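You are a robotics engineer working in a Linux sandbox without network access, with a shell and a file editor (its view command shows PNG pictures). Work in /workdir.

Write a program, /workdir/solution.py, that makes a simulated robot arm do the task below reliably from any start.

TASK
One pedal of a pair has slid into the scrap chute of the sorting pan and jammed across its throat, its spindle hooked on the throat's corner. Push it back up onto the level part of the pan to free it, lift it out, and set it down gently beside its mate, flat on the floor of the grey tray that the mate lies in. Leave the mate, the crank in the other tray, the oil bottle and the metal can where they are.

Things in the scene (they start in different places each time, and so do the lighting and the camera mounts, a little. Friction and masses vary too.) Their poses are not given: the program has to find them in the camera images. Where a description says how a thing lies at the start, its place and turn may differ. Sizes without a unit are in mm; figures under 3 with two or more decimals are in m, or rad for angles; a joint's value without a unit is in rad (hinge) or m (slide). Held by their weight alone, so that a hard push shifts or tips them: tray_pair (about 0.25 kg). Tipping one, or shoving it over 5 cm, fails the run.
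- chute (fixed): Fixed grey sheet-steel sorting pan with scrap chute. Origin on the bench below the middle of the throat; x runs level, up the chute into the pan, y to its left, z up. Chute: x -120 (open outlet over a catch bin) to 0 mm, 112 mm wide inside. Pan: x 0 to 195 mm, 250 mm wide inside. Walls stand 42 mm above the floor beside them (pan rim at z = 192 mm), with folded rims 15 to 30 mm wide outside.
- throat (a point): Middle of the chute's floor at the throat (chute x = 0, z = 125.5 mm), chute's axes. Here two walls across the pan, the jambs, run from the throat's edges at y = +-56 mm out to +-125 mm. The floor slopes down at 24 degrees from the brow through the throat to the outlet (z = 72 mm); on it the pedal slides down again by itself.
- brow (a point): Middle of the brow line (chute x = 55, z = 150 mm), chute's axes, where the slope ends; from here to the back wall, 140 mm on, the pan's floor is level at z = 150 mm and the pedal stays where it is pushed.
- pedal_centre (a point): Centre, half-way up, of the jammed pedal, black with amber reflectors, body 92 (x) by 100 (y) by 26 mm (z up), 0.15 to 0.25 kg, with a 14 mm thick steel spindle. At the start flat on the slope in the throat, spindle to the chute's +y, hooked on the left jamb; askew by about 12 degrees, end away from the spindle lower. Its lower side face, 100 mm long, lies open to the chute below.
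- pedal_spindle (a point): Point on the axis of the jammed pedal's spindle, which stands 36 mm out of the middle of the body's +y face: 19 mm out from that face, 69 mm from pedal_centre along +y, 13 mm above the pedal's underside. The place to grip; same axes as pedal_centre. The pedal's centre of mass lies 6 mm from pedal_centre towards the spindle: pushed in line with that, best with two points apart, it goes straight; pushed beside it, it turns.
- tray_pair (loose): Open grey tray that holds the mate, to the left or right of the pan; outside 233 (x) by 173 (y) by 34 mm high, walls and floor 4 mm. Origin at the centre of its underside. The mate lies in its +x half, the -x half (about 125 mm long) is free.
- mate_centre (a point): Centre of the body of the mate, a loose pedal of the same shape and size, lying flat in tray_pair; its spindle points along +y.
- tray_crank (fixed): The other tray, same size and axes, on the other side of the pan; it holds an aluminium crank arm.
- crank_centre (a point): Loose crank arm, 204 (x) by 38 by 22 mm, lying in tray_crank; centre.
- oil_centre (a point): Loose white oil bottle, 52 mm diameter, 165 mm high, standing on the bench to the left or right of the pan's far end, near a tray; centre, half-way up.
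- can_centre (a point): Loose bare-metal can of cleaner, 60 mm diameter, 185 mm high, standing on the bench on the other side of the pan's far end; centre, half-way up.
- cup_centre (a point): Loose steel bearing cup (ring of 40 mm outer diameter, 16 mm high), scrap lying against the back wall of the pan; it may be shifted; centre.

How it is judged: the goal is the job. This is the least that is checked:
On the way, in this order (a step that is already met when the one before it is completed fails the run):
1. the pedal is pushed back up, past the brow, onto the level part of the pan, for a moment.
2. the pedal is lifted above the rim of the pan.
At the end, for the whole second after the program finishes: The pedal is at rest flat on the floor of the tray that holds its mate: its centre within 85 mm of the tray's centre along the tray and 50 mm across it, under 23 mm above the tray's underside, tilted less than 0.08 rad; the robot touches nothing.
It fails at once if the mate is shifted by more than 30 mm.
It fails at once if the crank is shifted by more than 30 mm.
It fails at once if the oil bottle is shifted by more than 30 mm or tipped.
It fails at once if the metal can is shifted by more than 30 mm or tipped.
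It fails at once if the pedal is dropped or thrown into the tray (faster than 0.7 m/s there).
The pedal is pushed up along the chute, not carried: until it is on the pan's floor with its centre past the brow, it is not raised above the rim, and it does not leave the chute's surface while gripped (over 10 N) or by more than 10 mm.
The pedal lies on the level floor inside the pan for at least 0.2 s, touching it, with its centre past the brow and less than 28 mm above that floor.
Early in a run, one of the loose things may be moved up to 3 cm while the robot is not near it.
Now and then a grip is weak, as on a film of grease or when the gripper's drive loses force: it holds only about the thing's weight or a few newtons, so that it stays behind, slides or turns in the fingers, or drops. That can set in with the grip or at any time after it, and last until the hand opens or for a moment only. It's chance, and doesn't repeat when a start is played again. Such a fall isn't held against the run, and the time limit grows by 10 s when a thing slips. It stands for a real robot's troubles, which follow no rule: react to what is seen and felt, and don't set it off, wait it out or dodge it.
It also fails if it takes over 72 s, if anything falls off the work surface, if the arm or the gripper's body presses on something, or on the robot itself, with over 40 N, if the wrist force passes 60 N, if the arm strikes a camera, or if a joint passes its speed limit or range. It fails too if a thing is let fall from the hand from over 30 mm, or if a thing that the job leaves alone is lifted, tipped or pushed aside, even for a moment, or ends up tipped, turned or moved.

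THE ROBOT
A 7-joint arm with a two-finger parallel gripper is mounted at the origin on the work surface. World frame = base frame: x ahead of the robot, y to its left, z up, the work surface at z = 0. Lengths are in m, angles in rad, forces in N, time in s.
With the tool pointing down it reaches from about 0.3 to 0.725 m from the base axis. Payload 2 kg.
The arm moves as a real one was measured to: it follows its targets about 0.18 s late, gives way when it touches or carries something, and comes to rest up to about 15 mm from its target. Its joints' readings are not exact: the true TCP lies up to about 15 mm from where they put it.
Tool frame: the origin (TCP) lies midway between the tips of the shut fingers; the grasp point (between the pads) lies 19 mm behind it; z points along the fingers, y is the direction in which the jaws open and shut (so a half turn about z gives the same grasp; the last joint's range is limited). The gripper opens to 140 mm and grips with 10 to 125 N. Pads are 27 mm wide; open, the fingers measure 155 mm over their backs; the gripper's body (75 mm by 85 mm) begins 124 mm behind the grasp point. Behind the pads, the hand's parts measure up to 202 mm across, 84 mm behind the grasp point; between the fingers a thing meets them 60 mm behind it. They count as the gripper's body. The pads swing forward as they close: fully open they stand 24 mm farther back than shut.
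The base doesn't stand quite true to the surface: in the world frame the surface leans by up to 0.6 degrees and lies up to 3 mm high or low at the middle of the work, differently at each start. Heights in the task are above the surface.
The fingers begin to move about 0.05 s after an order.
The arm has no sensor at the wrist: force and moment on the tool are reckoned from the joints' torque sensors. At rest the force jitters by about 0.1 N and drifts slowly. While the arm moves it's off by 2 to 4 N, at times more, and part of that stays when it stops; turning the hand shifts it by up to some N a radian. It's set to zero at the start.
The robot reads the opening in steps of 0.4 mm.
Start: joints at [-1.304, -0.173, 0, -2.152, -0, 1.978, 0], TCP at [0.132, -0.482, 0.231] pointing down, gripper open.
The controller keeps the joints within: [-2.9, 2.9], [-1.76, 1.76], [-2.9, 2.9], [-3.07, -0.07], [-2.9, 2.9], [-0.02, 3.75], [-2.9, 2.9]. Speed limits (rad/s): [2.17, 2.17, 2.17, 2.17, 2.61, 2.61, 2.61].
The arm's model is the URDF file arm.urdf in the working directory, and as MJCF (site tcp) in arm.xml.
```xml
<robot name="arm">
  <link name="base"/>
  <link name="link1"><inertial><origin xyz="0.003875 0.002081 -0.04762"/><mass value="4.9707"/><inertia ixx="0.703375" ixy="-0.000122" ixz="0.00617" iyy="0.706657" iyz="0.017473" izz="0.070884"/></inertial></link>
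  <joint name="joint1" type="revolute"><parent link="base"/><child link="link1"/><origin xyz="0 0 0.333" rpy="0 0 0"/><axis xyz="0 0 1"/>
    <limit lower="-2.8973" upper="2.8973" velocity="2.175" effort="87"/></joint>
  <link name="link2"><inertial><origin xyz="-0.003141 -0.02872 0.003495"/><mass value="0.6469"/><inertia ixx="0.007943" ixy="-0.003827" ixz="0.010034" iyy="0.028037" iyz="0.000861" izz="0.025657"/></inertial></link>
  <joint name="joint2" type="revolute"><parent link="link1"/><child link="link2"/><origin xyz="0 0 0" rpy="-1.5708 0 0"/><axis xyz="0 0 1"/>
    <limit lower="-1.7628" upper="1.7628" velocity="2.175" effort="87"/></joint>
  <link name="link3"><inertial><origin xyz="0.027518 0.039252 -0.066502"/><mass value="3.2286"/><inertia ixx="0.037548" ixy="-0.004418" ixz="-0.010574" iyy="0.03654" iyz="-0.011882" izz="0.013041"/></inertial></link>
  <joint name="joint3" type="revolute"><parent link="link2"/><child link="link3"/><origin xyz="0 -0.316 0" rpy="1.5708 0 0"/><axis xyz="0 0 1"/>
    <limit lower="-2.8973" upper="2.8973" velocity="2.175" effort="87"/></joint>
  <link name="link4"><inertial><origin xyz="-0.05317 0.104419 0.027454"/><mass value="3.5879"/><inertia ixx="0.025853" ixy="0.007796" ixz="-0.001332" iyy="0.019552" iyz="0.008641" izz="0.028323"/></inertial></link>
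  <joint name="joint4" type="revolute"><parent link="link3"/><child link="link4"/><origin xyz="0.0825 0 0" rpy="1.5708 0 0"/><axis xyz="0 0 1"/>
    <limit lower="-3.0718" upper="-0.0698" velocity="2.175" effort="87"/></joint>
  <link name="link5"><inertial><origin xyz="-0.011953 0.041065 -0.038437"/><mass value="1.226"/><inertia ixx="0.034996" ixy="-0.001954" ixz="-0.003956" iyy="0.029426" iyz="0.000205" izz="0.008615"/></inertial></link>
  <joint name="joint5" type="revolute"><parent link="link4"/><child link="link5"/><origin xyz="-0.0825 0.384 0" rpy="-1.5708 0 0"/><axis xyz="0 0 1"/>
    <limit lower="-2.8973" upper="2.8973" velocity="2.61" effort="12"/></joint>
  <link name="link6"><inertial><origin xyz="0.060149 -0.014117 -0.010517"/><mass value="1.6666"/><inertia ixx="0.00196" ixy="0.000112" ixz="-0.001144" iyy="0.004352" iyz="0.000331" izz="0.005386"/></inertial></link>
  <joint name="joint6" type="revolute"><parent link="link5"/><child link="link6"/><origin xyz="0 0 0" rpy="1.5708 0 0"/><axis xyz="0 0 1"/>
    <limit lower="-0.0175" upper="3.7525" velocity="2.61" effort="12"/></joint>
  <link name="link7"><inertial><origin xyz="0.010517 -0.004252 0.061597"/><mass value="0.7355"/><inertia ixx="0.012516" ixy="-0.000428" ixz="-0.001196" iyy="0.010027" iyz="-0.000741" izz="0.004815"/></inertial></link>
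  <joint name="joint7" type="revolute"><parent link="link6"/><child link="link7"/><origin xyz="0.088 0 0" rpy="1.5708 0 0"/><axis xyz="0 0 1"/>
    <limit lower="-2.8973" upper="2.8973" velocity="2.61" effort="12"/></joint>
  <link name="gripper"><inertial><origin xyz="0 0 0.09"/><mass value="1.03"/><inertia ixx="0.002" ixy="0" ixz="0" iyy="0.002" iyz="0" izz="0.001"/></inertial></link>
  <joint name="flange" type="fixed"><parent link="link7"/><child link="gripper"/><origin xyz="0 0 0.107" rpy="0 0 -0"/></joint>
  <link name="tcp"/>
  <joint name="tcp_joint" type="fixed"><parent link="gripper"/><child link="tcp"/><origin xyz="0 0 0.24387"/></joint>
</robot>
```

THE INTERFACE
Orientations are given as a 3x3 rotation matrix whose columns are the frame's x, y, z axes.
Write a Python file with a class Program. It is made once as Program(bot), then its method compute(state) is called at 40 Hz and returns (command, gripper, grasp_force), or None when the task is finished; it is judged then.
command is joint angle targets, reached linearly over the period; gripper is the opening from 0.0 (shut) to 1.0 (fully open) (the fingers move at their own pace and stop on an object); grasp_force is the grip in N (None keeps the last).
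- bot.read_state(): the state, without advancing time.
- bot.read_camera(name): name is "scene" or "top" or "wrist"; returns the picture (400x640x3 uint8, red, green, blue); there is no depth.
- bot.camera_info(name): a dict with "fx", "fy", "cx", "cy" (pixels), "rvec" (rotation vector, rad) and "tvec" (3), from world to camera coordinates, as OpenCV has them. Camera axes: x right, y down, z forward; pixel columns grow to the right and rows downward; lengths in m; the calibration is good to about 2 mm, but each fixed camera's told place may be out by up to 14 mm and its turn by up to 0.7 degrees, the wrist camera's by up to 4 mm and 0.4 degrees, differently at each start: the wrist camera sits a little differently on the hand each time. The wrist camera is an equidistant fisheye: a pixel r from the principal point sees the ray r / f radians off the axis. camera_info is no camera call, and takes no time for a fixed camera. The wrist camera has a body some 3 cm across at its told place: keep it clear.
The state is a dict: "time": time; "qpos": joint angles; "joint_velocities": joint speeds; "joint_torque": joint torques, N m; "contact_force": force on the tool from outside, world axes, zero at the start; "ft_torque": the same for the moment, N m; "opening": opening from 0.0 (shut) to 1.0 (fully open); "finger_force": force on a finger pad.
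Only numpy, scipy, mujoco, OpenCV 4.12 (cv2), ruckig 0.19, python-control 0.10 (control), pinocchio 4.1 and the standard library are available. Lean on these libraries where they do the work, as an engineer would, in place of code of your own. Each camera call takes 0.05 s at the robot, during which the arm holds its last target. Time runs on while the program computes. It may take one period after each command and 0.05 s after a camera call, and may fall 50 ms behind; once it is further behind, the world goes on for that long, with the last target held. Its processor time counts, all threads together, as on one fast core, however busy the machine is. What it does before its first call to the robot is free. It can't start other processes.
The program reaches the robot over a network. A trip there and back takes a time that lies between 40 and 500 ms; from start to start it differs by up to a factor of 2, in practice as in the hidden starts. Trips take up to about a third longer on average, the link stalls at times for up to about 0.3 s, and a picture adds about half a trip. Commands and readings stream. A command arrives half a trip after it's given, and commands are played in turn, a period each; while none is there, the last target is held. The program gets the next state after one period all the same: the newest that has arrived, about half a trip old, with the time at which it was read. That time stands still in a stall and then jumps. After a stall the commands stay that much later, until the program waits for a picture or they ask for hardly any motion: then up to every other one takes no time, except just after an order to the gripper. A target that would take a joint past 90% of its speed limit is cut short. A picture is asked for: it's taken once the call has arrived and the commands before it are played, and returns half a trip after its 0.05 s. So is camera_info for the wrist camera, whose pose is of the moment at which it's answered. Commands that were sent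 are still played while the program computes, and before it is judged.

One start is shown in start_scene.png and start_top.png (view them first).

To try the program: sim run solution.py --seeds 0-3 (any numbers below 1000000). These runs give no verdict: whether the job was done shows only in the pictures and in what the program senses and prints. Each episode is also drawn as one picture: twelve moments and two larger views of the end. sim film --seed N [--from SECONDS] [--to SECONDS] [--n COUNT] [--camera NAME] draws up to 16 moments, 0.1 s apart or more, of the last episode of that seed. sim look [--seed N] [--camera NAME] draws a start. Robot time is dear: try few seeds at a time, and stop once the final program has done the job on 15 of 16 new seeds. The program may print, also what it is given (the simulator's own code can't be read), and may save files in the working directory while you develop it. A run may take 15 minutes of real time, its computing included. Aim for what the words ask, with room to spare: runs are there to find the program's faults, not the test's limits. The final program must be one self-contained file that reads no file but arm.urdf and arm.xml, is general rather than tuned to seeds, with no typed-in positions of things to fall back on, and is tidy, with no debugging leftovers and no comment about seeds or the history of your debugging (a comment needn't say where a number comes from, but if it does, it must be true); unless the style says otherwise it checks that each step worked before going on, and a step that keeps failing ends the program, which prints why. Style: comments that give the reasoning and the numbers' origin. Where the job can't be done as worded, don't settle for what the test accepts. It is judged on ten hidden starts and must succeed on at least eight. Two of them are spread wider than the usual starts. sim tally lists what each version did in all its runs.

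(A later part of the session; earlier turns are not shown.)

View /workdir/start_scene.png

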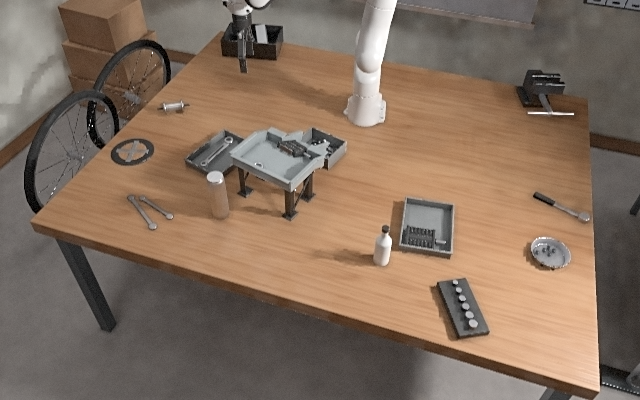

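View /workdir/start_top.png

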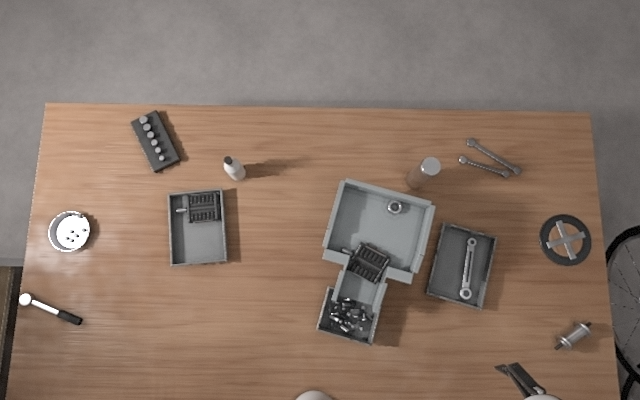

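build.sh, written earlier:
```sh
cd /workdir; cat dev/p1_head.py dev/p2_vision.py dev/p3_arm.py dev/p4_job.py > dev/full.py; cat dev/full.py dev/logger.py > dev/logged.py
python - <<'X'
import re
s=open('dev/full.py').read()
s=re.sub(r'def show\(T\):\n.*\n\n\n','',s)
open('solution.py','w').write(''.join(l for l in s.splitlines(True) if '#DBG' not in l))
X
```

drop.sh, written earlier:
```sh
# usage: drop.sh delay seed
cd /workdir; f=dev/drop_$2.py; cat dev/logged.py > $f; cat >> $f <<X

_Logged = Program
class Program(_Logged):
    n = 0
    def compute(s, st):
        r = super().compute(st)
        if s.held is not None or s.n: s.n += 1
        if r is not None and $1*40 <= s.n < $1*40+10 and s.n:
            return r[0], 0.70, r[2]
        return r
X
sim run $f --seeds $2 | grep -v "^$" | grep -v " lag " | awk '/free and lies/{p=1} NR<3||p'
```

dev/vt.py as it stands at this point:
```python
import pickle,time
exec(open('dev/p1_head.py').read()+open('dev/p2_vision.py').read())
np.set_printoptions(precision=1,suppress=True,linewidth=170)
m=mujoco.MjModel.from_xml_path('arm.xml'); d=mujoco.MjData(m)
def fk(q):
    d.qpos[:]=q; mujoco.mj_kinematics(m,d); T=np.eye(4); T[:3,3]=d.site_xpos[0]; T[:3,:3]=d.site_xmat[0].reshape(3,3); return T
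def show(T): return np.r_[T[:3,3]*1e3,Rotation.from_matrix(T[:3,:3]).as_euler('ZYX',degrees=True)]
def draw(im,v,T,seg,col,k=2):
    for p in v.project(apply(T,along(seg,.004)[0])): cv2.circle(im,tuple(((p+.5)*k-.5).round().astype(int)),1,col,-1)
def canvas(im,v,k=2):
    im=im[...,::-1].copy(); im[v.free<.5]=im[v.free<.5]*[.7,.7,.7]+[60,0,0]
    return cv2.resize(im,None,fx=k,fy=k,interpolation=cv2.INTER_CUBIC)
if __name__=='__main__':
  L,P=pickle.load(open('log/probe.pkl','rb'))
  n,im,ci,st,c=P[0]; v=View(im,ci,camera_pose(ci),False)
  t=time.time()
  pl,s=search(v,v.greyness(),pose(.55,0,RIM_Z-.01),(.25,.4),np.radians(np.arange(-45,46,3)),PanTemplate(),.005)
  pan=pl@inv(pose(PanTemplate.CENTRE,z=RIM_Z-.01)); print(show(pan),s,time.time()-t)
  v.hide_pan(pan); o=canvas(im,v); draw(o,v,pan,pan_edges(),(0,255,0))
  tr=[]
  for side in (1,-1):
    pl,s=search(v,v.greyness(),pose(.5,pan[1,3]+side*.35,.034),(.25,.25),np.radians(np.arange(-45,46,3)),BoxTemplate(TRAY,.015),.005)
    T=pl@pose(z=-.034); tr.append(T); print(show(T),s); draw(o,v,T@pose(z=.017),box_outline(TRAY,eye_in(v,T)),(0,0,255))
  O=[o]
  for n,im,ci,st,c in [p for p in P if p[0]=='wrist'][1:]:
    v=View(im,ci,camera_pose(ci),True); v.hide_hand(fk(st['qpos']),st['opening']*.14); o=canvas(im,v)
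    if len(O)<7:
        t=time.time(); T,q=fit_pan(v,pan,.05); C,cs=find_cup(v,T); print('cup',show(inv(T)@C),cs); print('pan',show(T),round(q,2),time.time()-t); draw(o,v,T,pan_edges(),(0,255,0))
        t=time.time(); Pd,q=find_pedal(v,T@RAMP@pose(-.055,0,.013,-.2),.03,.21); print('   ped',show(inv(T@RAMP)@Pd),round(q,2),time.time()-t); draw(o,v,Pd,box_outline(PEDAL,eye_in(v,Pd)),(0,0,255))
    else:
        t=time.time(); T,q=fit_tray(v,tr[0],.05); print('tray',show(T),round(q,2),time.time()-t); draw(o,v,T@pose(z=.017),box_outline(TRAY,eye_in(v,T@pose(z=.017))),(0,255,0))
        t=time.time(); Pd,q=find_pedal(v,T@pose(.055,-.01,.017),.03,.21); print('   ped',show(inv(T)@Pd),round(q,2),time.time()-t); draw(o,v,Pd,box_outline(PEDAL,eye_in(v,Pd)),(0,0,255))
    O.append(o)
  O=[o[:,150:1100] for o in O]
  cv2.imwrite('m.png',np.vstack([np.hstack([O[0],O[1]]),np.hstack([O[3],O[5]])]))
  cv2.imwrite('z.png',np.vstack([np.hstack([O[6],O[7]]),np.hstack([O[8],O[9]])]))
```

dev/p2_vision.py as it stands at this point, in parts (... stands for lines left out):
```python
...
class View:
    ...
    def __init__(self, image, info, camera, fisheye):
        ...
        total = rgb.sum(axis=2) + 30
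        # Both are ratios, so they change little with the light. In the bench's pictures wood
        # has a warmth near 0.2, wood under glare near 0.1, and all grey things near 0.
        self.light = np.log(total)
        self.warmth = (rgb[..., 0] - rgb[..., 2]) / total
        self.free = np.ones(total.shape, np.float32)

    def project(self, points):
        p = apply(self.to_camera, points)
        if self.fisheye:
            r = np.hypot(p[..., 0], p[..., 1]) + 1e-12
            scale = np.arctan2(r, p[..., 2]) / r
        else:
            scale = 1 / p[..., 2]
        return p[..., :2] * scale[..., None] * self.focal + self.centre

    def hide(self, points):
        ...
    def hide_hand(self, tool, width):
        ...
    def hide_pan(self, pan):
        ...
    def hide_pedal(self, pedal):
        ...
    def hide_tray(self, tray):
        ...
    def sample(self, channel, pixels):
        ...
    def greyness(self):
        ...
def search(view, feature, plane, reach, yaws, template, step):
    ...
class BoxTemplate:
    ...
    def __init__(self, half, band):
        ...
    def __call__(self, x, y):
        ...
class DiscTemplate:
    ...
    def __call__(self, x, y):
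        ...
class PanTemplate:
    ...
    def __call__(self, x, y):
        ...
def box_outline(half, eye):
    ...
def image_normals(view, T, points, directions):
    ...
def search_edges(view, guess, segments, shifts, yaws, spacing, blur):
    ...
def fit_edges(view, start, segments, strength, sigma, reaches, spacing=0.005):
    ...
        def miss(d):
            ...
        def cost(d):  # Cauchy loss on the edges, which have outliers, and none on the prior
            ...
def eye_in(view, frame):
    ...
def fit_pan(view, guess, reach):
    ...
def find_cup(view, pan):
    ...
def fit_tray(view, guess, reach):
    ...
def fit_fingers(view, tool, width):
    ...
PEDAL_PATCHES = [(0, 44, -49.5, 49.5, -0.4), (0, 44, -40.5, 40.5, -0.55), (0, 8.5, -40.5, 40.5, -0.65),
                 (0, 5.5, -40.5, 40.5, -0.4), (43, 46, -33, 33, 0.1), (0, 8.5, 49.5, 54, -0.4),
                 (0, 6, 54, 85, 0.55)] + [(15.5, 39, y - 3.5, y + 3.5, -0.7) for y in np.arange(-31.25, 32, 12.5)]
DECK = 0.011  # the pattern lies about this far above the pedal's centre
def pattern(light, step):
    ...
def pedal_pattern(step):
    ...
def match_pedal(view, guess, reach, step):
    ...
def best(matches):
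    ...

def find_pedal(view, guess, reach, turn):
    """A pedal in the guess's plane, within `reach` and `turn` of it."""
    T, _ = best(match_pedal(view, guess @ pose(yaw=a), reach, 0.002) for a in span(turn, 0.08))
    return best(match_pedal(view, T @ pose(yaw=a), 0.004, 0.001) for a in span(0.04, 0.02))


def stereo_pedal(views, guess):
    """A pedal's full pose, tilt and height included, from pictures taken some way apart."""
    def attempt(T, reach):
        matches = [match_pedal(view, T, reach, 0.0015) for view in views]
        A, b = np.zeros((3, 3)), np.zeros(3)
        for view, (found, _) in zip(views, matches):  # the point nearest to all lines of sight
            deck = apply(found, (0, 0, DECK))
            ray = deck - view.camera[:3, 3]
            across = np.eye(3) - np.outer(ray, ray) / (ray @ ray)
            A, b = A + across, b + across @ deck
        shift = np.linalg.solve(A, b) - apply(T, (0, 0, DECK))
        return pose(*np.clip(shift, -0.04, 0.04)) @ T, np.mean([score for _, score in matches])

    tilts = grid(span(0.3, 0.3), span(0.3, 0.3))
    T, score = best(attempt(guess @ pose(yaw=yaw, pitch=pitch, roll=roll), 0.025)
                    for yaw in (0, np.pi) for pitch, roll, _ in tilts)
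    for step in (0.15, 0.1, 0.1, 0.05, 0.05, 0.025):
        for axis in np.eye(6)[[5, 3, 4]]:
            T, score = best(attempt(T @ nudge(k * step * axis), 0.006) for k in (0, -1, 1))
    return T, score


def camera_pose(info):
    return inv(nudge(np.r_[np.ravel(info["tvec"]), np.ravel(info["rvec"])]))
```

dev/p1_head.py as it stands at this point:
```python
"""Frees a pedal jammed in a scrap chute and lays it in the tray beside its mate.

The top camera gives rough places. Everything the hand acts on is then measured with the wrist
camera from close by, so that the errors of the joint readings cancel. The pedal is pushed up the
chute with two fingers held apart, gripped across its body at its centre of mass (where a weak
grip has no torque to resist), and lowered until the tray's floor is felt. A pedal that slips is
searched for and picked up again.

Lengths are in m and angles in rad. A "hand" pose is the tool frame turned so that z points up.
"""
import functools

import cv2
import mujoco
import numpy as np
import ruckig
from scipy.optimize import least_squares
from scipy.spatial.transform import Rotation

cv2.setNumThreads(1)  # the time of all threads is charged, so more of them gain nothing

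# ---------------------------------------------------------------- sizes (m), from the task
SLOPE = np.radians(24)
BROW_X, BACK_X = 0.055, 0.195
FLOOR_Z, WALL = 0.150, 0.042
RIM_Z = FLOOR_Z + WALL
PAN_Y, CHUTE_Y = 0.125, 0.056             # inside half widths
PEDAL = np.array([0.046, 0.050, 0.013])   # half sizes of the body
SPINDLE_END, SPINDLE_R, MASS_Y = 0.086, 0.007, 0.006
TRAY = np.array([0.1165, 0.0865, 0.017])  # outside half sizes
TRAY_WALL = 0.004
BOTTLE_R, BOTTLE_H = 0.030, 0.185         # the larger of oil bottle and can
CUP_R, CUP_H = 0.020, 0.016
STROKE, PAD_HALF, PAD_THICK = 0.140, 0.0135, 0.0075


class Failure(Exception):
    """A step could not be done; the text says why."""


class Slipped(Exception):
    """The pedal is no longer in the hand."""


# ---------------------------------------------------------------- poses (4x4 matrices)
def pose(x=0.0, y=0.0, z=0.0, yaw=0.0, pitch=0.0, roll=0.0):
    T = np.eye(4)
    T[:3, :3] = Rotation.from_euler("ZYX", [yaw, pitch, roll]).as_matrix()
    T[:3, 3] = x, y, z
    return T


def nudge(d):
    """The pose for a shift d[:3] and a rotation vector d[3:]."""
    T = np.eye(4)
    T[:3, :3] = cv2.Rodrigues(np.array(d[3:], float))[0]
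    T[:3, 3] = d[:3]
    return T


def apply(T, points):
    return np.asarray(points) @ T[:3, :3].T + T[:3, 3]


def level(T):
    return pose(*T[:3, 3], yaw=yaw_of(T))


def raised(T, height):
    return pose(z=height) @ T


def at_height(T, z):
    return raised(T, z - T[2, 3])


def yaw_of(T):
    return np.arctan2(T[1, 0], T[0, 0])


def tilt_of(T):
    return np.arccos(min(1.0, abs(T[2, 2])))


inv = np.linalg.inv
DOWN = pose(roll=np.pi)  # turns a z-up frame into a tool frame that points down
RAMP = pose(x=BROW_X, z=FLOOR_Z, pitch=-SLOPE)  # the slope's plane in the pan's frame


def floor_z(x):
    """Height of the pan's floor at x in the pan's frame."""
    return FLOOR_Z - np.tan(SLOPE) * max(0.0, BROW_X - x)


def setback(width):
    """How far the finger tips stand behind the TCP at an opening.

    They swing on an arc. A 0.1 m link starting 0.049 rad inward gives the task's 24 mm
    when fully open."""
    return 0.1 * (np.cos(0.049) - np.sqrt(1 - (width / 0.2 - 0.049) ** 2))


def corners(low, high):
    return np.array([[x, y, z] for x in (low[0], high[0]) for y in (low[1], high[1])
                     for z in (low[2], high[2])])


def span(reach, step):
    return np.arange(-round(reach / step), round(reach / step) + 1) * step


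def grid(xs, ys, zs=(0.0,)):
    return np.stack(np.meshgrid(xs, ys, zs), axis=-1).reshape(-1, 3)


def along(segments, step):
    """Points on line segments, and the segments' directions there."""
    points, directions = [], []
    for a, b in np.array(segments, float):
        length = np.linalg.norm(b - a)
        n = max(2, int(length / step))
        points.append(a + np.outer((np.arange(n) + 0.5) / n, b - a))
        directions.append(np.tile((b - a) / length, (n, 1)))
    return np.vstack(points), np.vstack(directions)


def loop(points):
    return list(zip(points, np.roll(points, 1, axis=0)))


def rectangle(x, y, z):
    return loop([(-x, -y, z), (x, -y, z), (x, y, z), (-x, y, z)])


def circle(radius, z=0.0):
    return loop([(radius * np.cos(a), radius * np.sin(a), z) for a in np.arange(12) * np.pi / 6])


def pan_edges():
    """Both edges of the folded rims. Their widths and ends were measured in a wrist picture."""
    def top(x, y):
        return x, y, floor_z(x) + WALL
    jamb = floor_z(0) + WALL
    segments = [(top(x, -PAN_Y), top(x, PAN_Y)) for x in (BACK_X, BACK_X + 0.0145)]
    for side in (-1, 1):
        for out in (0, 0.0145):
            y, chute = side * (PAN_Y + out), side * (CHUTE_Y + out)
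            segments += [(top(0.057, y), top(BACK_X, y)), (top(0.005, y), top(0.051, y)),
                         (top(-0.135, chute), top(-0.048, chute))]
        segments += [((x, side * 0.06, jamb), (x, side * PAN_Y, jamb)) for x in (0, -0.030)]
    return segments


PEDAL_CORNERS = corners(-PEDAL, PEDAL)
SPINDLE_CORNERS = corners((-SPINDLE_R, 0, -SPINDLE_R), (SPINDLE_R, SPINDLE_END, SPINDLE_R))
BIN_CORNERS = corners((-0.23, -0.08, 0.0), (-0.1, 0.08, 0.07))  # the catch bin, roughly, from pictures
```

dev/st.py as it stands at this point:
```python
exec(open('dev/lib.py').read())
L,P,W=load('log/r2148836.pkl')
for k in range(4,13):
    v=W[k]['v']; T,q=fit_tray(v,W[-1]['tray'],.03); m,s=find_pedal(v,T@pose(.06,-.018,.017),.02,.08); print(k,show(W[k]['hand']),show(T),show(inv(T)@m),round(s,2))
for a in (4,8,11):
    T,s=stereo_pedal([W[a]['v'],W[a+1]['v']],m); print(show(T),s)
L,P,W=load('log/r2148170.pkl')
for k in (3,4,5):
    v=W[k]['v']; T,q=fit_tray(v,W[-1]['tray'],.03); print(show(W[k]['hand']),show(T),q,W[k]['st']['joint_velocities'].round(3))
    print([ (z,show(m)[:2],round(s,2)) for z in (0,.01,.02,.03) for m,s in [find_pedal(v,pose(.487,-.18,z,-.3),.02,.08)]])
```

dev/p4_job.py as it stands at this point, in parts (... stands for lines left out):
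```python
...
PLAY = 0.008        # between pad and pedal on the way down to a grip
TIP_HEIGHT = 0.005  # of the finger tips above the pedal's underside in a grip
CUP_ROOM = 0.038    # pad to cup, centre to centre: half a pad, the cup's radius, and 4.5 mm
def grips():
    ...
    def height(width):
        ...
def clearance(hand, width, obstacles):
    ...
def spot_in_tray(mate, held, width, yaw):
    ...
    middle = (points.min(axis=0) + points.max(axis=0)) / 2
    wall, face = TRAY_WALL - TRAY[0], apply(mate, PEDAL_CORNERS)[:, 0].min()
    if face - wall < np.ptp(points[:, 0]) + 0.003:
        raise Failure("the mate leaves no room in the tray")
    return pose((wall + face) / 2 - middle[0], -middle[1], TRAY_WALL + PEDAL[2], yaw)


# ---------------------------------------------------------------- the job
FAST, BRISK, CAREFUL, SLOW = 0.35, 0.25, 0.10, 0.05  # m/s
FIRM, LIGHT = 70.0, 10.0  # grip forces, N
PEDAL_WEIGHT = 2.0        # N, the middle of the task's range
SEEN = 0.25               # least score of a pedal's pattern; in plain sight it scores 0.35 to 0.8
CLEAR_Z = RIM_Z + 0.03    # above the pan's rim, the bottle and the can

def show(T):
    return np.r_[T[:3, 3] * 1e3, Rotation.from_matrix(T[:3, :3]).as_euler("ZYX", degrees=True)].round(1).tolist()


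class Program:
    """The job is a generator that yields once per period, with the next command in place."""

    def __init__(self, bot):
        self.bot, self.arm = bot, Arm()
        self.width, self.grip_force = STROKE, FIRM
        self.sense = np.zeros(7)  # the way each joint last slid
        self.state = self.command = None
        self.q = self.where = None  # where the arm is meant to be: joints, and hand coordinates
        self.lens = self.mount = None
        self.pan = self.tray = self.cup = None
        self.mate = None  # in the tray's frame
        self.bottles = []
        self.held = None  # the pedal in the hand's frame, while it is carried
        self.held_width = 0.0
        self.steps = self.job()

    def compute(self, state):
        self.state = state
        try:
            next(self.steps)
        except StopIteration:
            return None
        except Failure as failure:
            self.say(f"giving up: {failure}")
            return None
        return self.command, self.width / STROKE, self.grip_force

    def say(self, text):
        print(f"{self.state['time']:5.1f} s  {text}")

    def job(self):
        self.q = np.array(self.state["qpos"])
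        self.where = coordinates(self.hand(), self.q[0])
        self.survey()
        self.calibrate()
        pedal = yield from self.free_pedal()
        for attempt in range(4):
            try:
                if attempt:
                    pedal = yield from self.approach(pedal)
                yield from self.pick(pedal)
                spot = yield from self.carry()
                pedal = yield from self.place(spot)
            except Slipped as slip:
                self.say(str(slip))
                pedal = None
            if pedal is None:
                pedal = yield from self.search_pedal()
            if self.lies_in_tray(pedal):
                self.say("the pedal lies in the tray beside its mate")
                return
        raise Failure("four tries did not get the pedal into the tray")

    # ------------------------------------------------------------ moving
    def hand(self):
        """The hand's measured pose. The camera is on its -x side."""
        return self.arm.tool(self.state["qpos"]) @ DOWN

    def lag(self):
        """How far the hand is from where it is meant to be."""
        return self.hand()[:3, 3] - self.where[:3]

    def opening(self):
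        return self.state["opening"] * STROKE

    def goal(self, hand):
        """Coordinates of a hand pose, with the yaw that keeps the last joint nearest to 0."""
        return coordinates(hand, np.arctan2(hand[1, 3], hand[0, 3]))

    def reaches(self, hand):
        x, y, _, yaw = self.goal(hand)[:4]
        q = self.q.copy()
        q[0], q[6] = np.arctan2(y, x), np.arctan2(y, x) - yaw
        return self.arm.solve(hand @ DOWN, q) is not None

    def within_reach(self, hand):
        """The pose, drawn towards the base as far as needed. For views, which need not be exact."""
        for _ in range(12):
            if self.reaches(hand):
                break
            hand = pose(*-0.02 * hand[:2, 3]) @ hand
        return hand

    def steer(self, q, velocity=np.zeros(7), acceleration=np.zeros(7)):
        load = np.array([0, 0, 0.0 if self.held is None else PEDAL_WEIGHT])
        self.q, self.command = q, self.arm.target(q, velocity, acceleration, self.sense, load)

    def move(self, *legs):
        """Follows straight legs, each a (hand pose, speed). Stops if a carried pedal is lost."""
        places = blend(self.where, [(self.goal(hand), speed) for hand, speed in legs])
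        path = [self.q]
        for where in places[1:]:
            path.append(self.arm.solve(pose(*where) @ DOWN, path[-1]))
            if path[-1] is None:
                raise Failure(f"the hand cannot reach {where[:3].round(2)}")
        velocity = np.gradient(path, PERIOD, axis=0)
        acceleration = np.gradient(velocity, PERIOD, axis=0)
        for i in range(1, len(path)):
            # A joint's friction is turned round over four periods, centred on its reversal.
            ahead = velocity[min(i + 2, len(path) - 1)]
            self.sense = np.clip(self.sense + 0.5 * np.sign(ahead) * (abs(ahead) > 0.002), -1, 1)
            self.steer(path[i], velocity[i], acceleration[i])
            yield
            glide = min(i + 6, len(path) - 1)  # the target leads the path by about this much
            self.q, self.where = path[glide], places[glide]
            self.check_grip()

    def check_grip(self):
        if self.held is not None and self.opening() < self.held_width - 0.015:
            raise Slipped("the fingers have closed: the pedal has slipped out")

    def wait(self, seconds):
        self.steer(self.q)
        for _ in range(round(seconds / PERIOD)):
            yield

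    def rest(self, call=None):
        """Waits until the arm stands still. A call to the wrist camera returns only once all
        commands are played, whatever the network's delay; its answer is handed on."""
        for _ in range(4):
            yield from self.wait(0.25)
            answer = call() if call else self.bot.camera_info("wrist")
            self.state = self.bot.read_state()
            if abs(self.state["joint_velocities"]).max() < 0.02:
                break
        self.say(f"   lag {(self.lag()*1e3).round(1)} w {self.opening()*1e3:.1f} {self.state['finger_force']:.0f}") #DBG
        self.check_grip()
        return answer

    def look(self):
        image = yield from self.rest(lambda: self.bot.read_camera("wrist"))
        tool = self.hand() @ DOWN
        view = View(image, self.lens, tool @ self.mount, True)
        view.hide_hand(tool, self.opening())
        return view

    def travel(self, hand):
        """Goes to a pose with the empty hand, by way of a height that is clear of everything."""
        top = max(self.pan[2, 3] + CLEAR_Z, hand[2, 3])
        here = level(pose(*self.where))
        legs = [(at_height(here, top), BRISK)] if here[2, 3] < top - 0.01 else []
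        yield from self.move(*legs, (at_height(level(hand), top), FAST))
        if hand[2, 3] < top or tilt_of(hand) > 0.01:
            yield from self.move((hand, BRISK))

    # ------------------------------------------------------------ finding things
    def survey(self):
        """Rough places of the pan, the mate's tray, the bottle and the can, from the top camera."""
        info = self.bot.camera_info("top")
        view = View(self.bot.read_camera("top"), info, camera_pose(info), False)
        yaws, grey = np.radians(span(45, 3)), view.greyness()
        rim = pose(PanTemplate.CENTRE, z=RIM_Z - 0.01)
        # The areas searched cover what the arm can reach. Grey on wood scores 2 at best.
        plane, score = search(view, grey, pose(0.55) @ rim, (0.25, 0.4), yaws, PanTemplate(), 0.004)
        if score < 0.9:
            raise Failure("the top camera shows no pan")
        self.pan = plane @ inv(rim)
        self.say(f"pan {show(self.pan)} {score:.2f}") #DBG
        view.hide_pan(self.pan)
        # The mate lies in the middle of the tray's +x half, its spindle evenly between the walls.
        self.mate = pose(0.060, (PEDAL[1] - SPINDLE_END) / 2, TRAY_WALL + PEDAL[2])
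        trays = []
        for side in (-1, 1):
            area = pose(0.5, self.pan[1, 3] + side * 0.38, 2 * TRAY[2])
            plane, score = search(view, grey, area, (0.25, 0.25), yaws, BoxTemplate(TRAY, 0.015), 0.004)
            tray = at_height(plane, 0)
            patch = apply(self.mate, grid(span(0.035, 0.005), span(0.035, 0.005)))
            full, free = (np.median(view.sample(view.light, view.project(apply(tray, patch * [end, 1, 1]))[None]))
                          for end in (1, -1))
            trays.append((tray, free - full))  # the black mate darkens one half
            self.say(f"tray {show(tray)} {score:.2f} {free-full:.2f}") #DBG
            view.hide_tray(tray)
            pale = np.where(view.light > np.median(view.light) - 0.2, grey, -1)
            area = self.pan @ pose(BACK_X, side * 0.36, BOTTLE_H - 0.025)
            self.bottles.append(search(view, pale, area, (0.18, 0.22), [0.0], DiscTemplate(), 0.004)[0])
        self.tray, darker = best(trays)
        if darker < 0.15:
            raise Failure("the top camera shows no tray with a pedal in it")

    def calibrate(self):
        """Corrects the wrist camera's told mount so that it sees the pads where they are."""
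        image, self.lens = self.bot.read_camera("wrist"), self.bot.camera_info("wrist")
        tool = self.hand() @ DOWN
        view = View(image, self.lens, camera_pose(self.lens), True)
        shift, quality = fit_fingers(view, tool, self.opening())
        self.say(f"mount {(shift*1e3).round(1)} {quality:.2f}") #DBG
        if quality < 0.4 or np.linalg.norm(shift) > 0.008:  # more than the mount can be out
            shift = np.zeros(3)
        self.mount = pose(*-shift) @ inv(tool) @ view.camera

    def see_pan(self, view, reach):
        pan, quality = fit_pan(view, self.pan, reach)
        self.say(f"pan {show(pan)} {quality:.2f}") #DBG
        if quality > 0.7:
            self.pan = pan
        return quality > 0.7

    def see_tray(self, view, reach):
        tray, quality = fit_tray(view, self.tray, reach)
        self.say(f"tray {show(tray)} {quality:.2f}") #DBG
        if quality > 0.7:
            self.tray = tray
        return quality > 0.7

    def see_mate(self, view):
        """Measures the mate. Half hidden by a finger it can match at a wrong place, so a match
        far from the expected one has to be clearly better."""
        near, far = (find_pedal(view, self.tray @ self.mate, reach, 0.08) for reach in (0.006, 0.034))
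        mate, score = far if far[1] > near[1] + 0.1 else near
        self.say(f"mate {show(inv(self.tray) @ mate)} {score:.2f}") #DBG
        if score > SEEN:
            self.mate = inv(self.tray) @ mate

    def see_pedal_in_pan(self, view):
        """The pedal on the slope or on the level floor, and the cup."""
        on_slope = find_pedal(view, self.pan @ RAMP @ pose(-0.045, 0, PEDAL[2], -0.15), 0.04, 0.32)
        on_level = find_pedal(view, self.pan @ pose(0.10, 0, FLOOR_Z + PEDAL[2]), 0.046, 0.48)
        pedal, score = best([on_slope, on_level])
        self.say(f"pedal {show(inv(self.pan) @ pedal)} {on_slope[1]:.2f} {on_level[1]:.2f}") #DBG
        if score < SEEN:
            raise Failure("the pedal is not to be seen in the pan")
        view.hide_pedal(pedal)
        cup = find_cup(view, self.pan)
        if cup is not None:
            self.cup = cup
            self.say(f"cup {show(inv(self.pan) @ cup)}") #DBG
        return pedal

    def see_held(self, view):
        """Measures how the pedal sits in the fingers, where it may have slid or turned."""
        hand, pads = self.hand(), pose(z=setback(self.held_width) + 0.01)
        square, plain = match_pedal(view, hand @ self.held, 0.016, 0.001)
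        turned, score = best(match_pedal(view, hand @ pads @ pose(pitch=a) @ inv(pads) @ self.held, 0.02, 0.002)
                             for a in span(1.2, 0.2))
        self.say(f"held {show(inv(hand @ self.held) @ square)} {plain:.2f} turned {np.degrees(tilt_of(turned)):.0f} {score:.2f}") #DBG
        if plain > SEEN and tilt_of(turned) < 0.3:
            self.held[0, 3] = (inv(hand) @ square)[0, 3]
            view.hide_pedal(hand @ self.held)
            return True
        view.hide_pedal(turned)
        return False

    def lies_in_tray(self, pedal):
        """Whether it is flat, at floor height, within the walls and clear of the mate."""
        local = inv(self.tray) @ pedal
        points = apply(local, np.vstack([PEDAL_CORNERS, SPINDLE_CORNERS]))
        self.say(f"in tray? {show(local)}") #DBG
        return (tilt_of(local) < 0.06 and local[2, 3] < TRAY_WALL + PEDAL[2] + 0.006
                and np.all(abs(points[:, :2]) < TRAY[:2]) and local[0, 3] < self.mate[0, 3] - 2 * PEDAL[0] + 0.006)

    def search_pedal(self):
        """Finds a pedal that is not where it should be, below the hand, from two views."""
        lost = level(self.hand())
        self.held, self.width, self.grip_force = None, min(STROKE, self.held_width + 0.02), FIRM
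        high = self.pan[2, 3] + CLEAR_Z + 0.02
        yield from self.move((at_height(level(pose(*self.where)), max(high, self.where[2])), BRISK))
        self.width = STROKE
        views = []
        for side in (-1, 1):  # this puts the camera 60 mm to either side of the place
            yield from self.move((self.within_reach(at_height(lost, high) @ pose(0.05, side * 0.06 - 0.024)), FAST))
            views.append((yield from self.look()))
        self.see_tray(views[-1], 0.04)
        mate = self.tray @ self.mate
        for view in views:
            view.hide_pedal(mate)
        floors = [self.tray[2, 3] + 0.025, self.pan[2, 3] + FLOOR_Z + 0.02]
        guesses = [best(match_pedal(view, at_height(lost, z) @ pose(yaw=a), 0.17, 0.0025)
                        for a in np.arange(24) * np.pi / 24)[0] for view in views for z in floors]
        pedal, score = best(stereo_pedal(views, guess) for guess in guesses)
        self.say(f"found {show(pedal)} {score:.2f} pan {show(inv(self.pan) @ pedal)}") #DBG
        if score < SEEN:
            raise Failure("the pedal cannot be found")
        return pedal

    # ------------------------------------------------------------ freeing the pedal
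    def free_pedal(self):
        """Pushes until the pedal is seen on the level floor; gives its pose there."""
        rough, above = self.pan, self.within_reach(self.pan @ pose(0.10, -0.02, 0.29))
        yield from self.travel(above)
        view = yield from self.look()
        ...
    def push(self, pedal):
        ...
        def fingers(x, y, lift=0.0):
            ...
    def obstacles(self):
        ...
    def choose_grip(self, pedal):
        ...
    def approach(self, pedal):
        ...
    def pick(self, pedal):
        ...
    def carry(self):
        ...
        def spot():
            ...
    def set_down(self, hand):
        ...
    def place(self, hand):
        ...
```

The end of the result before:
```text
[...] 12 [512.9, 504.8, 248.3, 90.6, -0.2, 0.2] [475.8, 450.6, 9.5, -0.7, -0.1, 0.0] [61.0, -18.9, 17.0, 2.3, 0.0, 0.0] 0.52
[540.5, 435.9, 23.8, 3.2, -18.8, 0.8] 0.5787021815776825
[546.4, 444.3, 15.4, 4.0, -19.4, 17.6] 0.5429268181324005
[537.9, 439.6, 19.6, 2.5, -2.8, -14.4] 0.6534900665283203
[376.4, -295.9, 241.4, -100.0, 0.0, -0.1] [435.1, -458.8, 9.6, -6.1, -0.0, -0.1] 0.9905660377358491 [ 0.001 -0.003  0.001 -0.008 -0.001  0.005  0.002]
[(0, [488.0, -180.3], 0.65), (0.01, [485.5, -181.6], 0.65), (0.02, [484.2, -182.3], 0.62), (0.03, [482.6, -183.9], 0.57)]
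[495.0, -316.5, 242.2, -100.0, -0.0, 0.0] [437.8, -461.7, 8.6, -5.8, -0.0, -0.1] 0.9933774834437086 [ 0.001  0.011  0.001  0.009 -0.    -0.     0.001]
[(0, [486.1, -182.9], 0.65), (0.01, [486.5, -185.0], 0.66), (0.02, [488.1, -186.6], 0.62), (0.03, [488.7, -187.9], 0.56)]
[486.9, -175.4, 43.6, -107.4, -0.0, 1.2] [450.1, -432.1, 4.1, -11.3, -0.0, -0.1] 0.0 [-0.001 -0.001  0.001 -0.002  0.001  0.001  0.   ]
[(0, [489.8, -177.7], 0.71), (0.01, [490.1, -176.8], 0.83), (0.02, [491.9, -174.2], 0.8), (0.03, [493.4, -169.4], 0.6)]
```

```bash
cd /workdir; python - <<'E'
s=open('dev/p2_vision.py').read()
i=s.index('def stereo_pedal'); j=s.index('def camera_pose')
s=s[:i]+'''def slid(view, T, height):
    """T moved along the view's line of sight to a height."""
    ray = T[:3, 3] - view.camera[:3, 3]
    return pose(*ray * (height - T[2, 3]) / ray[2]) @ T


def stereo_plane(views, guess):
    """The plane in which two views agree best on a patch around the guess, as a pose."""
    x, y = np.meshgrid(span(0.036, 0.0015), span(0.036, 0.0015))
    patch = np.dstack([x, y, 0 * x])

    def plane(p):  # a rise in units of 0.1 m has much the same effect as a tilt in rad
        return slid(views[0], guess, guess[2, 3] + 0.1 * p[0]) @ pose(pitch=p[1], roll=p[2])

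    def discord(p):
        points = apply(plane(p), patch)
        a, b = (view.sample(view.light, view.project(points)) for view in views)
        a, b = (np.tanh((c - cv2.GaussianBlur(c, (0, 0), 3)) / 0.1) for c in (a, b))
        return -(a * b).sum() / np.sqrt((a * a).sum() * (b * b).sum() + 1e-9)

    start = min(grid(span(0.48, 0.06), span(0.35, 0.35), span(0.35, 0.35)), key=discord)
    simplex = start + np.vstack([np.zeros(3), np.diag([0.03, 0.15, 0.15])])
    options = {"initial_simplex": simplex, "xatol": 0.005, "fatol": 0.005}
    return plane(minimize(discord, start, method="Nelder-Mead", options=options).x)


def stereo_pedal(views, guess):
    """A pedal near the guess, at any turn and up to some 40 degrees of tilt."""
    plane = stereo_plane(views, guess) @ pose(z=-DECK)
    rough, _ = best(match_pedal(views[0], plane @ pose(yaw=a), 0.03, 0.0025) for a in span(np.pi, 0.13))
    plane = stereo_plane(views, level(rough @ pose(z=DECK))) @ pose(z=-DECK)  # now centred on the pedal
    return best(find_pedal(views[0], plane @ pose(yaw=a), 0.01, 0.08) for a in (0, np.pi))


def find_reflector(view, plane, reach):
    """The amber reflector of a pedal that stands on its side: a warm strip in a grey frame."""
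    return search(view, -view.greyness(), plane, (reach, reach), np.radians(span(90, 6)),
                  BoxTemplate((0.006, 0.028), 0.008), 0.002)


'''+s[j:]
open('dev/p2_vision.py','w').write(s)
h=open('dev/p1_head.py').read().replace("import least_squares","import least_squares, minimize")
open('dev/p1_head.py','w').write(h)
E
sh dev/build.sh
cat > dev/st.py <<'E'
exec(open('dev/lib.py').read())
L,P,W=load('log/r2148836.pkl')
for a in (4,8,11):
    t=time.time(); T,s=stereo_pedal([W[a]['v'],W[a+1]['v']],pose(.545,.425,.04)); print(show(T),s,time.time()-t)
    for k in (a,a+1):
        T,s=find_reflector(W[k]['v'],pose(.42,.46,.105),.17); print('  refl',show(T),s)
L,P,W=load('log/r2148170.pkl')
T,s=stereo_pedal([W[3]['v'],W[4]['v']],pose(.49,-.17,.04)); print(show(T),s)
for k in (3,4):
  for z in (.1,.25):
    T,s=find_reflector(W[k]['v'],pose(.48,-.25,z),.17); print('  refl',show(T),s)
E
python dev/st.py
```

```text
[532.8, 436.4, 19.2, 6.2, 42.6, 4.6] 0.3157030940055847 0.4278228282928467
  refl [414.0, 428.0, 105.0, -30.0, 0.0, 0.0] 1.2738900184631348
  refl [412.0, 432.0, 105.0, -30.0, 0.0, 0.0] 1.2265019416809082
[534.5, 437.1, 22.2, 1.7, 10.7, -0.1] 0.4973955750465393 0.44281744956970215
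  refl [414.0, 430.0, 105.0, -30.0, 0.0, 0.0] 1.2739946842193604
  refl [412.0, 432.0, 105.0, -30.0, 0.0, 0.0] 1.2705812454223633
[536.6, 435.1, 15.8, 1.1, 1.7, 1.5] 0.5386566519737244 0.3592243194580078
  refl [416.0, 426.0, 105.0, -30.0, 0.0, 0.0] 1.1782667636871338
  refl [414.0, 428.0, 105.0, -30.0, 0.0, 0.0] 1.298393964767456
[473.3, -195.0, 52.2, -16.0, 21.5, -0.8] 0.5151633620262146
  refl [328.0, -388.0, 100.0, -6.0, 0.0, 0.0] 0.7614851593971252
  refl [610.0, -398.0, 250.0, -30.0, 0.0, 0.0] 0.9388522505760193
  refl [348.0, -382.0, 100.0, -6.0, 0.0, 0.0] 0.9705078601837158
  refl [550.0, -350.0, 250.0, -6.0, 0.0, 0.0] 1.0024731159210205
```

```bash
cd /workdir; python - <<'E'
s=open('dev/p2_vision.py').read()
i=s.index('def slid'); j=s.index('def find_reflector')
s=s[:i]+'''def stereo_pedal(views, guess, reach, turn):
    """A pedal with the guess's tilt, placed where the views' lines of sight to it meet."""
    matches = [find_pedal(view, guess, reach, turn) for view in views]
    A, b = np.zeros((3, 3)), np.zeros(3)
    for view, (found, _) in zip(views, matches):
        deck = apply(found, (0, 0, DECK))
        ray = deck - view.camera[:3, 3]
        across = np.eye(3) - np.outer(ray, ray) / (ray @ ray)
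        A, b = A + across, b + across @ deck
    pedal, score = best(matches)
    shift = np.linalg.solve(A, b) - apply(pedal, (0, 0, DECK))
    return pose(*shift) @ pedal, np.mean([score for _, score in matches])


'''+s[j:]
s=s.replace('''    def project(self, points):''','''    def shift(self, change):
        self.camera = pose(*change) @ self.camera
        self.to_camera = inv(self.camera)

    def project(self, points):''')
open('dev/p2_vision.py','w').write(s)
h=open('dev/p1_head.py').read().replace("import least_squares, minimize","import least_squares, linprog")
open('dev/p1_head.py','w').write(h)

s=open('dev/p4_job.py').read()
s=s.replace('''# ---------------------------------------------------------------- the job''','''def come_to_rest(pedal, supports):
    """The pose at the pedal's place and turn that has its centre of mass lowest on these points."""
    flat = at_height(level(pedal), 0)
    x, y, z = apply(inv(flat), supports).T
    body = (abs(x) < PEDAL[0]) & (abs(y) < PEDAL[1])
    under = body | ((abs(x) < SPINDLE_R) & (y > 0) & (y < SPINDLE_END))
    z = z - np.where(body, 0, PEDAL[2] - SPINDLE_R)
    # The underside is the plane a + b x + c y, which no point may pierce.
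    a, b, c = linprog([1, 0, MASS_Y], -np.c_[np.ones(len(x)), x, y][under], -z[under],
                      bounds=[(0, None), (-0.8, 0.8), (-0.8, 0.8)]).x
    tilted = flat @ pose(pitch=-np.arctan(b), roll=np.arctan(c))
    return at_height(tilted, a + PEDAL[2] / tilted[2, 2])


# ---------------------------------------------------------------- the job''')
s=s.replace('''CLEAR_Z =''','''SURE = 0.36               # the same where it could be anywhere; other things score up to 0.33
CLEAR_Z =''')
i=s.index('    def search_pedal'); j=s.index('    # ------------------------------------------------------------ freeing')
s=s[:i]+'''    def resting_pose(self, pedal):
        """Of the ways to rest at about this place, the one that suits the measured height best.

        The pattern gives no reliable tilt, but what lies under the pedal does."""
        floor = apply(inv(self.pan) @ level(pedal), grid(span(0.06, 0.004), span(0.06, 0.004)))
        supports = self.obstacles()
        if pedal[2, 3] > self.pan[2, 3] + 0.09:
            floor[:, 2] = [floor_z(x) for x in floor[:, 0]]
            floor = apply(self.pan, floor)
        else:
            floor = apply(self.pan, floor) * [1, 1, 0] + [0, 0, self.tray[2, 3] + TRAY_WALL / 2]
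            supports = supports[supports[:, 2] < self.tray[2, 3] + 0.05]
        supports = np.vstack([supports, floor])
        poses = [come_to_rest(pose(*shift) @ pedal, supports) for shift in grid(span(0.01, 0.005), span(0.01, 0.005))]
        return min(poses, key=lambda T: np.linalg.norm((T - pedal)[:3, 3] * [0.5, 0.5, 1]))

    def identify(self, views, place):
        """The pedal in two views of the surroundings of a place, or None."""
        # The joint readings put the views a few mm wrong to each other, which would be a centimetre
        # in height. So the second is moved until both show the nearer landmark in the same place.
        near_tray = np.hypot(*(self.tray - place)[:2, 3]) < np.hypot(*(self.pan @ pose(0.1) - place)[:2, 3])
        see, seen = (self.see_tray, lambda: self.tray) if near_tray else (self.see_pan, lambda: self.pan)
        if see(views[1], 0.04 if near_tray else 0.02):
            second = seen()
            if see(views[0], 0.015):
                views[1].shift((seen() - second)[:3, 3])
        for view in views:
            view.hide_pedal(self.tray @ self.mate)
        guesses = [best(match_pedal(view, at_height(place, z) @ pose(yaw=a), 0.17, 0.0025)
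                        for a in span(np.pi / 2, 0.13))[0]
                   for view in views for z in (self.tray[2, 3] + 0.025, self.pan[2, 3] + FLOOR_Z + 0.02)]
        pedal, score = best(stereo_pedal(views, guess @ pose(yaw=a), 0.02, 0.08)
                            for guess in guesses for a in (0, np.pi))
        for _ in range(2):
            self.say(f"stereo {show(pedal)} {score:.2f}") #DBG
            pedal, score = stereo_pedal(views, self.resting_pose(pedal), 0.012, 0.08)
        self.say(f"stereo {show(pedal)} {score:.2f} -> {show(self.resting_pose(pedal))}") #DBG
        return self.resting_pose(pedal) if score > SURE else None

    def search_pedal(self):
        """Finds a pedal that is not where it should be, below the hand, from two views."""
        lost = level(self.hand())
        self.held, self.width, self.grip_force = None, min(STROKE, self.held_width + 0.02), FIRM
        high = self.pan[2, 3] + CLEAR_Z + 0.01
        yield from self.move((at_height(level(pose(*self.where)), max(high, self.where[2])), BRISK))
        self.width = STROKE
        views = []
        for side in (-1, 1):  # this puts the camera 70 mm to either side of the place
            yield from self.move((self.within_reach(at_height(lost, high) @ pose(0.05, side * 0.07 - 0.024)), FAST))
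            views.append((yield from self.look()))
        pedal = self.identify(views, lost)
        if pedal is None:
            raise Failure("the pedal cannot be found lying anywhere near")
        return pedal

'''+s[j:]
s=s.replace('''        turned, score = best(match_pedal(view, hand @ pads @ pose(pitch=a) @ inv(pads) @ self.held, 0.02, 0.002)
                             for a in span(1.2, 0.2))
''','''        turns = {a: match_pedal(view, hand @ pads @ pose(pitch=a) @ inv(pads) @ self.held, 0.02, 0.002)
                 for a in span(1.2, 0.4)}
        turned, score = best(turns.values())
''').replace("if plain > SEEN and tilt_of(turned) < 0.3:","if plain > SEEN and score < turns[0.0][1] + 0.05:")
s=s.replace('''        view.hide_pedal(turned)
        return False''','''        if score < SURE and self.state["finger_force"] < 1:
            raise Slipped("the pedal is neither seen nor felt in the hand")
        view.hide_pedal(turned)
        return False''')
open('dev/p4_job.py','w').write(s)
E
sh dev/build.sh
cat > dev/st.py <<'E'
exec(open('dev/lib.py').read())
def ident(f,a,place=None):
    L,P,W=load(f); p=Program(None); p.say=lambda t:print('   ',t)
    for k in ('pan','tray','mate'): setattr(p,k,W[a][k])
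    if place is None: place=level(W[a]['hand'])@pose(-.05,.094)
    t=time.time(); T=p.identify([W[a]['v'],W[a+1]['v']],place); print(f,None if T is None else (show(T),p.lies_in_tray(T)),time.time()-t)
if __name__=='__main__':
    ident('log/r2148836.pkl',4); ident('log/r2148170.pkl',3)
E
python dev/st.py
sed -i 's/+10 and s.n/+20 and s.n/; s/0.70, r/0.675, r/' dev/drop.sh
sh dev/drop.sh 1.5 13; sh dev/drop.sh 3.5 14; sh dev/drop.sh 4.6 15;  sh dev/drop.sh 2.3 16
```

```text
    tray [472.1, 452.7, 14.4, -0.6, -0.0, -0.0] 1.00
    tray [475.7, 449.9, 9.8, -0.7, -0.0, 0.0] 0.99
    stereo [468.1, 427.3, 180.6, -1.2, 0.0, 0.0] 0.25
    stereo [474.3, 401.9, 170.0, 1.3, -24.1, -5.2] 0.16
    stereo [476.5, 402.2, 175.1, 1.3, -24.1, -5.3] 0.19 -> [486.5, 392.2, 117.7, 1.3, -24.1, -5.3]
log/r2148836.pkl None 2.1372504234313965
    tray [437.7, -461.8, 8.4, -5.9, -0.0, -0.0] 0.99
    tray [435.2, -458.5, 10.3, -6.2, -0.0, -0.0] 0.99
    stereo [484.8, -182.7, 12.3, -18.0, 0.0, 0.0] 0.53
    stereo [484.8, -182.9, 17.9, -18.0, 0.0, 0.0] 0.60
    stereo [484.9, -182.5, 17.3, -18.0, 0.0, 0.0] 0.60 -> [484.9, -182.5, 25.3, -18.0, 0.0, 0.0]
    in tray? [19.9, 279.8, 15.1, -11.9, 0.0, 0.0]
log/r2148170.pkl ([484.9, -182.5, 25.3, -18.0, 0.0, 0.0], np.False_) 1.923764944076538
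seed 13: ran (39.71 s, 1.82 s of it while the program computed)
  peaks (forces smoothed over 0.04 s; joint_speed as a share of its limit): {'wrist_N': 9.55, 'joint_speed': 0.62}
     13.4 s  the pedal is free and lies on the level floor
     13.4 s  grip [0.0, -2.0, -16.7, -90.0, 0.0, 0.0] room 5.6
     18.0 s  held [11.0, -9.0, -0.0, 0.0, 0.0, -0.0] 0.10 turned 46 0.24
     18.0 s  the pedal is neither seen nor felt in the hand
     21.1 s  pan [529.8, -68.6, 4.5, -7.4, -0.9, -1.2] 0.91
     21.1 s  pan [527.8, -80.4, 6.0, -7.2, -0.7, -1.0] 0.81
     21.1 s  stereo [621.5, -116.4, 167.7, 2.0, 0.0, 0.0] 0.64
     21.1 s  stereo [621.8, -116.1, 166.8, 3.1, -0.5, -1.1] 0.66
     21.1 s  stereo [621.4, -116.4, 167.1, 3.1, -0.5, -1.1] 0.66 -> [621.4, -116.4, 170.7, 3.1, -0.5, -1.1]
     21.1 s  in tray? [172.4, 307.0, 164.0, -2.9, -0.5, -1.1]
     21.1 s  grip [0.0, 6.0, -16.7, -90.0, 0.0, 0.0] room 17.3
     24.0 s  closer [2.0, 8.0, 0.0, 0.0, 0.0, -0.0] 0.70
     24.0 s  grip [0.0, 6.0, -16.7, -90.0, 0.0, 0.0] room 10.6
     27.9 s  held [-0.0, 5.0, 0.0, -0.0, 0.0, -0.0] 0.44 turned 1 0.50
     30.4 s  held [0.0, 0.0, 0.0, -0.0, 0.0, 0.0] 0.51 turned 1 0.55
     30.4 s  tray [483.3, -438.6, 10.6, 5.8, -0.0, -0.0] 1.00
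     32.0 s  held [1.0, 0.0, 0.0, -0.0, 0.0, 0.0] 0.48 turned 1 0.51
     32.0 s  tray [485.0, -435.4, 7.7, 6.1, -0.0, -0.0] 1.00
     32.0 s  mate [58.0, -16.9, 17.0, 2.3, 0.0, 0.0] 0.46
     34.7 s  touch at 1.1
     38.1 s  tray [484.2, -436.5, 10.0, 6.2, 0.0, -0.1] 0.97
     38.1 s  score 0.55
     38.1 s  mate [56.9, -15.9, 17.0, 1.1, 0.0, 0.0] 0.46
     38.1 s  in tray? [-50.4, -19.1, 17.0, -0.1, 0.0, 0.0]
     38.1 s  in tray? [-50.4, -19.1, 17.0, -0.1, 0.0, 0.0]
     38.1 s  the pedal lies in the tray beside its mate
    log/r2152624.pkl
seed 13 drawn, picture: /workdir/pics/film_12_13.png
1 run
seed 14: ran (27.3 s, 1.59 s of it while the program computed)
  peaks (forces smoothed over 0.04 s; joint_speed as a share of its limit): {'wrist_N': 6.84, 'joint_speed': 0.6}
     13.4 s  the pedal is free and lies on the level floor
     13.4 s  grip [0.0, 6.0, -16.7, -90.0, 0.0, 0.0] room 6.8
     15.8 s  the grip is weak: gripping again
     18.6 s  held [1.0, 4.0, 0.0, 0.0, 0.0, -0.0] 0.44 turned 0 0.50
     21.6 s  the fingers have closed: the pedal has slipped out
     24.6 s  tray [472.9, -397.2, 12.0, -0.6, 0.0, -0.0] 1.00
     24.6 s  tray [468.5, -394.6, 10.8, -0.3, 0.0, -0.0] 1.00
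     24.6 s  stereo [413.1, -425.0, 26.6, 1.7, 0.0, 0.0] 0.67
     24.6 s  stereo [413.7, -424.6, 28.9, 2.8, 0.0, 0.0] 0.67
     24.6 s  stereo [413.8, -425.4, 27.0, 2.8, 0.0, 0.0] 0.68 -> [413.8, -420.4, 25.8, 2.8, 0.0, 0.0]
     24.6 s  in tray? [-54.5, -26.1, 15.0, 3.2, -0.0, 0.0]
     24.6 s  the pedal lies in the tray beside its mate
    log/r2153059.pkl
seed 14 drawn, picture: /workdir/pics/film_13_14.png
1 run
seed 15: ran (28.5 s, 1.68 s of it while the program computed)
  peaks (forces smoothed over 0.04 s; joint_speed as a share of its limit): {'wrist_N': 6.97, 'joint_speed': 0.58}
     13.7 s  the pedal is free and lies on the level floor
     13.7 s  grip [0.0, -6.0, -16.7, -90.0, 0.0, 0.0] room 5.4
     17.8 s  held [-0.0, 3.0, 0.0, -0.0, 0.0, 0.0] 0.43 turned 0 0.50
     20.4 s  held [0.0, -1.0, 0.0, -0.0, 0.0, -0.0] 0.54 turned 0 0.58
     20.4 s  tray [435.3, -358.0, 4.4, -8.2, -0.0, -0.0] 1.00
     22.0 s  the fingers have closed: the pedal has slipped out
     25.8 s  tray [433.8, -360.3, 4.2, -8.1, -0.0, -0.0] 1.00
     25.8 s  tray [430.0, -357.6, 4.0, -7.9, 0.0, -0.0] 1.00
     25.8 s  stereo [363.4, -375.7, 19.6, -5.3, 0.0, 0.0] 0.70
     25.8 s  stereo [363.3, -376.7, 19.0, -5.3, 0.0, 0.0] 0.66
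     25.8 s  stereo [363.3, -376.7, 19.0, -5.3, 0.0, 0.0] 0.66 -> [363.3, -376.7, 19.0, -5.3, 0.0, 0.0]
     25.8 s  in tray? [-63.5, -28.1, 15.0, 2.6, -0.0, 0.0]
     25.8 s  the pedal lies in the tray beside its mate
    log/r2153528.pkl
seed 15 drawn, picture: /workdir/pics/film_14_15.png
1 run
seed 16: ran (24.07 s, 1.5 s of it while the program computed)
  peaks (forces smoothed over 0.04 s; joint_speed as a share of its limit): {'wrist_N': 6.79, 'joint_speed': 0.58}
     13.0 s  the pedal is free and lies on the level floor
     13.0 s  grip [0.0, 22.0, -16.7, -90.0, 0.0, 0.0] room 5.8
     17.2 s  held [1.0, 4.0, 0.0, -0.0, 0.0, -0.0] 0.40 turned 0 0.44
     18.7 s  the fingers have closed: the pedal has slipped out
     21.5 s  tray [470.5, -456.1, 16.1, 8.0, 0.0, -0.0] 1.00
     21.5 s  tray [466.8, -454.6, 15.5, 8.2, 0.0, -0.0] 1.00
     21.5 s  stereo [510.1, -234.3, 213.7, 174.8, 0.0, 0.0] 0.27
     21.5 s  stereo [508.2, -242.9, 214.0, 174.8, 24.3, 0.9] 0.32
     21.5 s  stereo [508.7, -241.8, 212.3, 173.5, 24.3, 0.4] 0.32 -> [513.7, -241.8, 207.1, 173.5, 24.3, 0.3]
     21.5 s  giving up: the pedal cannot be found lying anywhere near
    log/r2153947.pkl
seed 16 drawn, picture: /workdir/pics/film_15_16.png
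1 run
```

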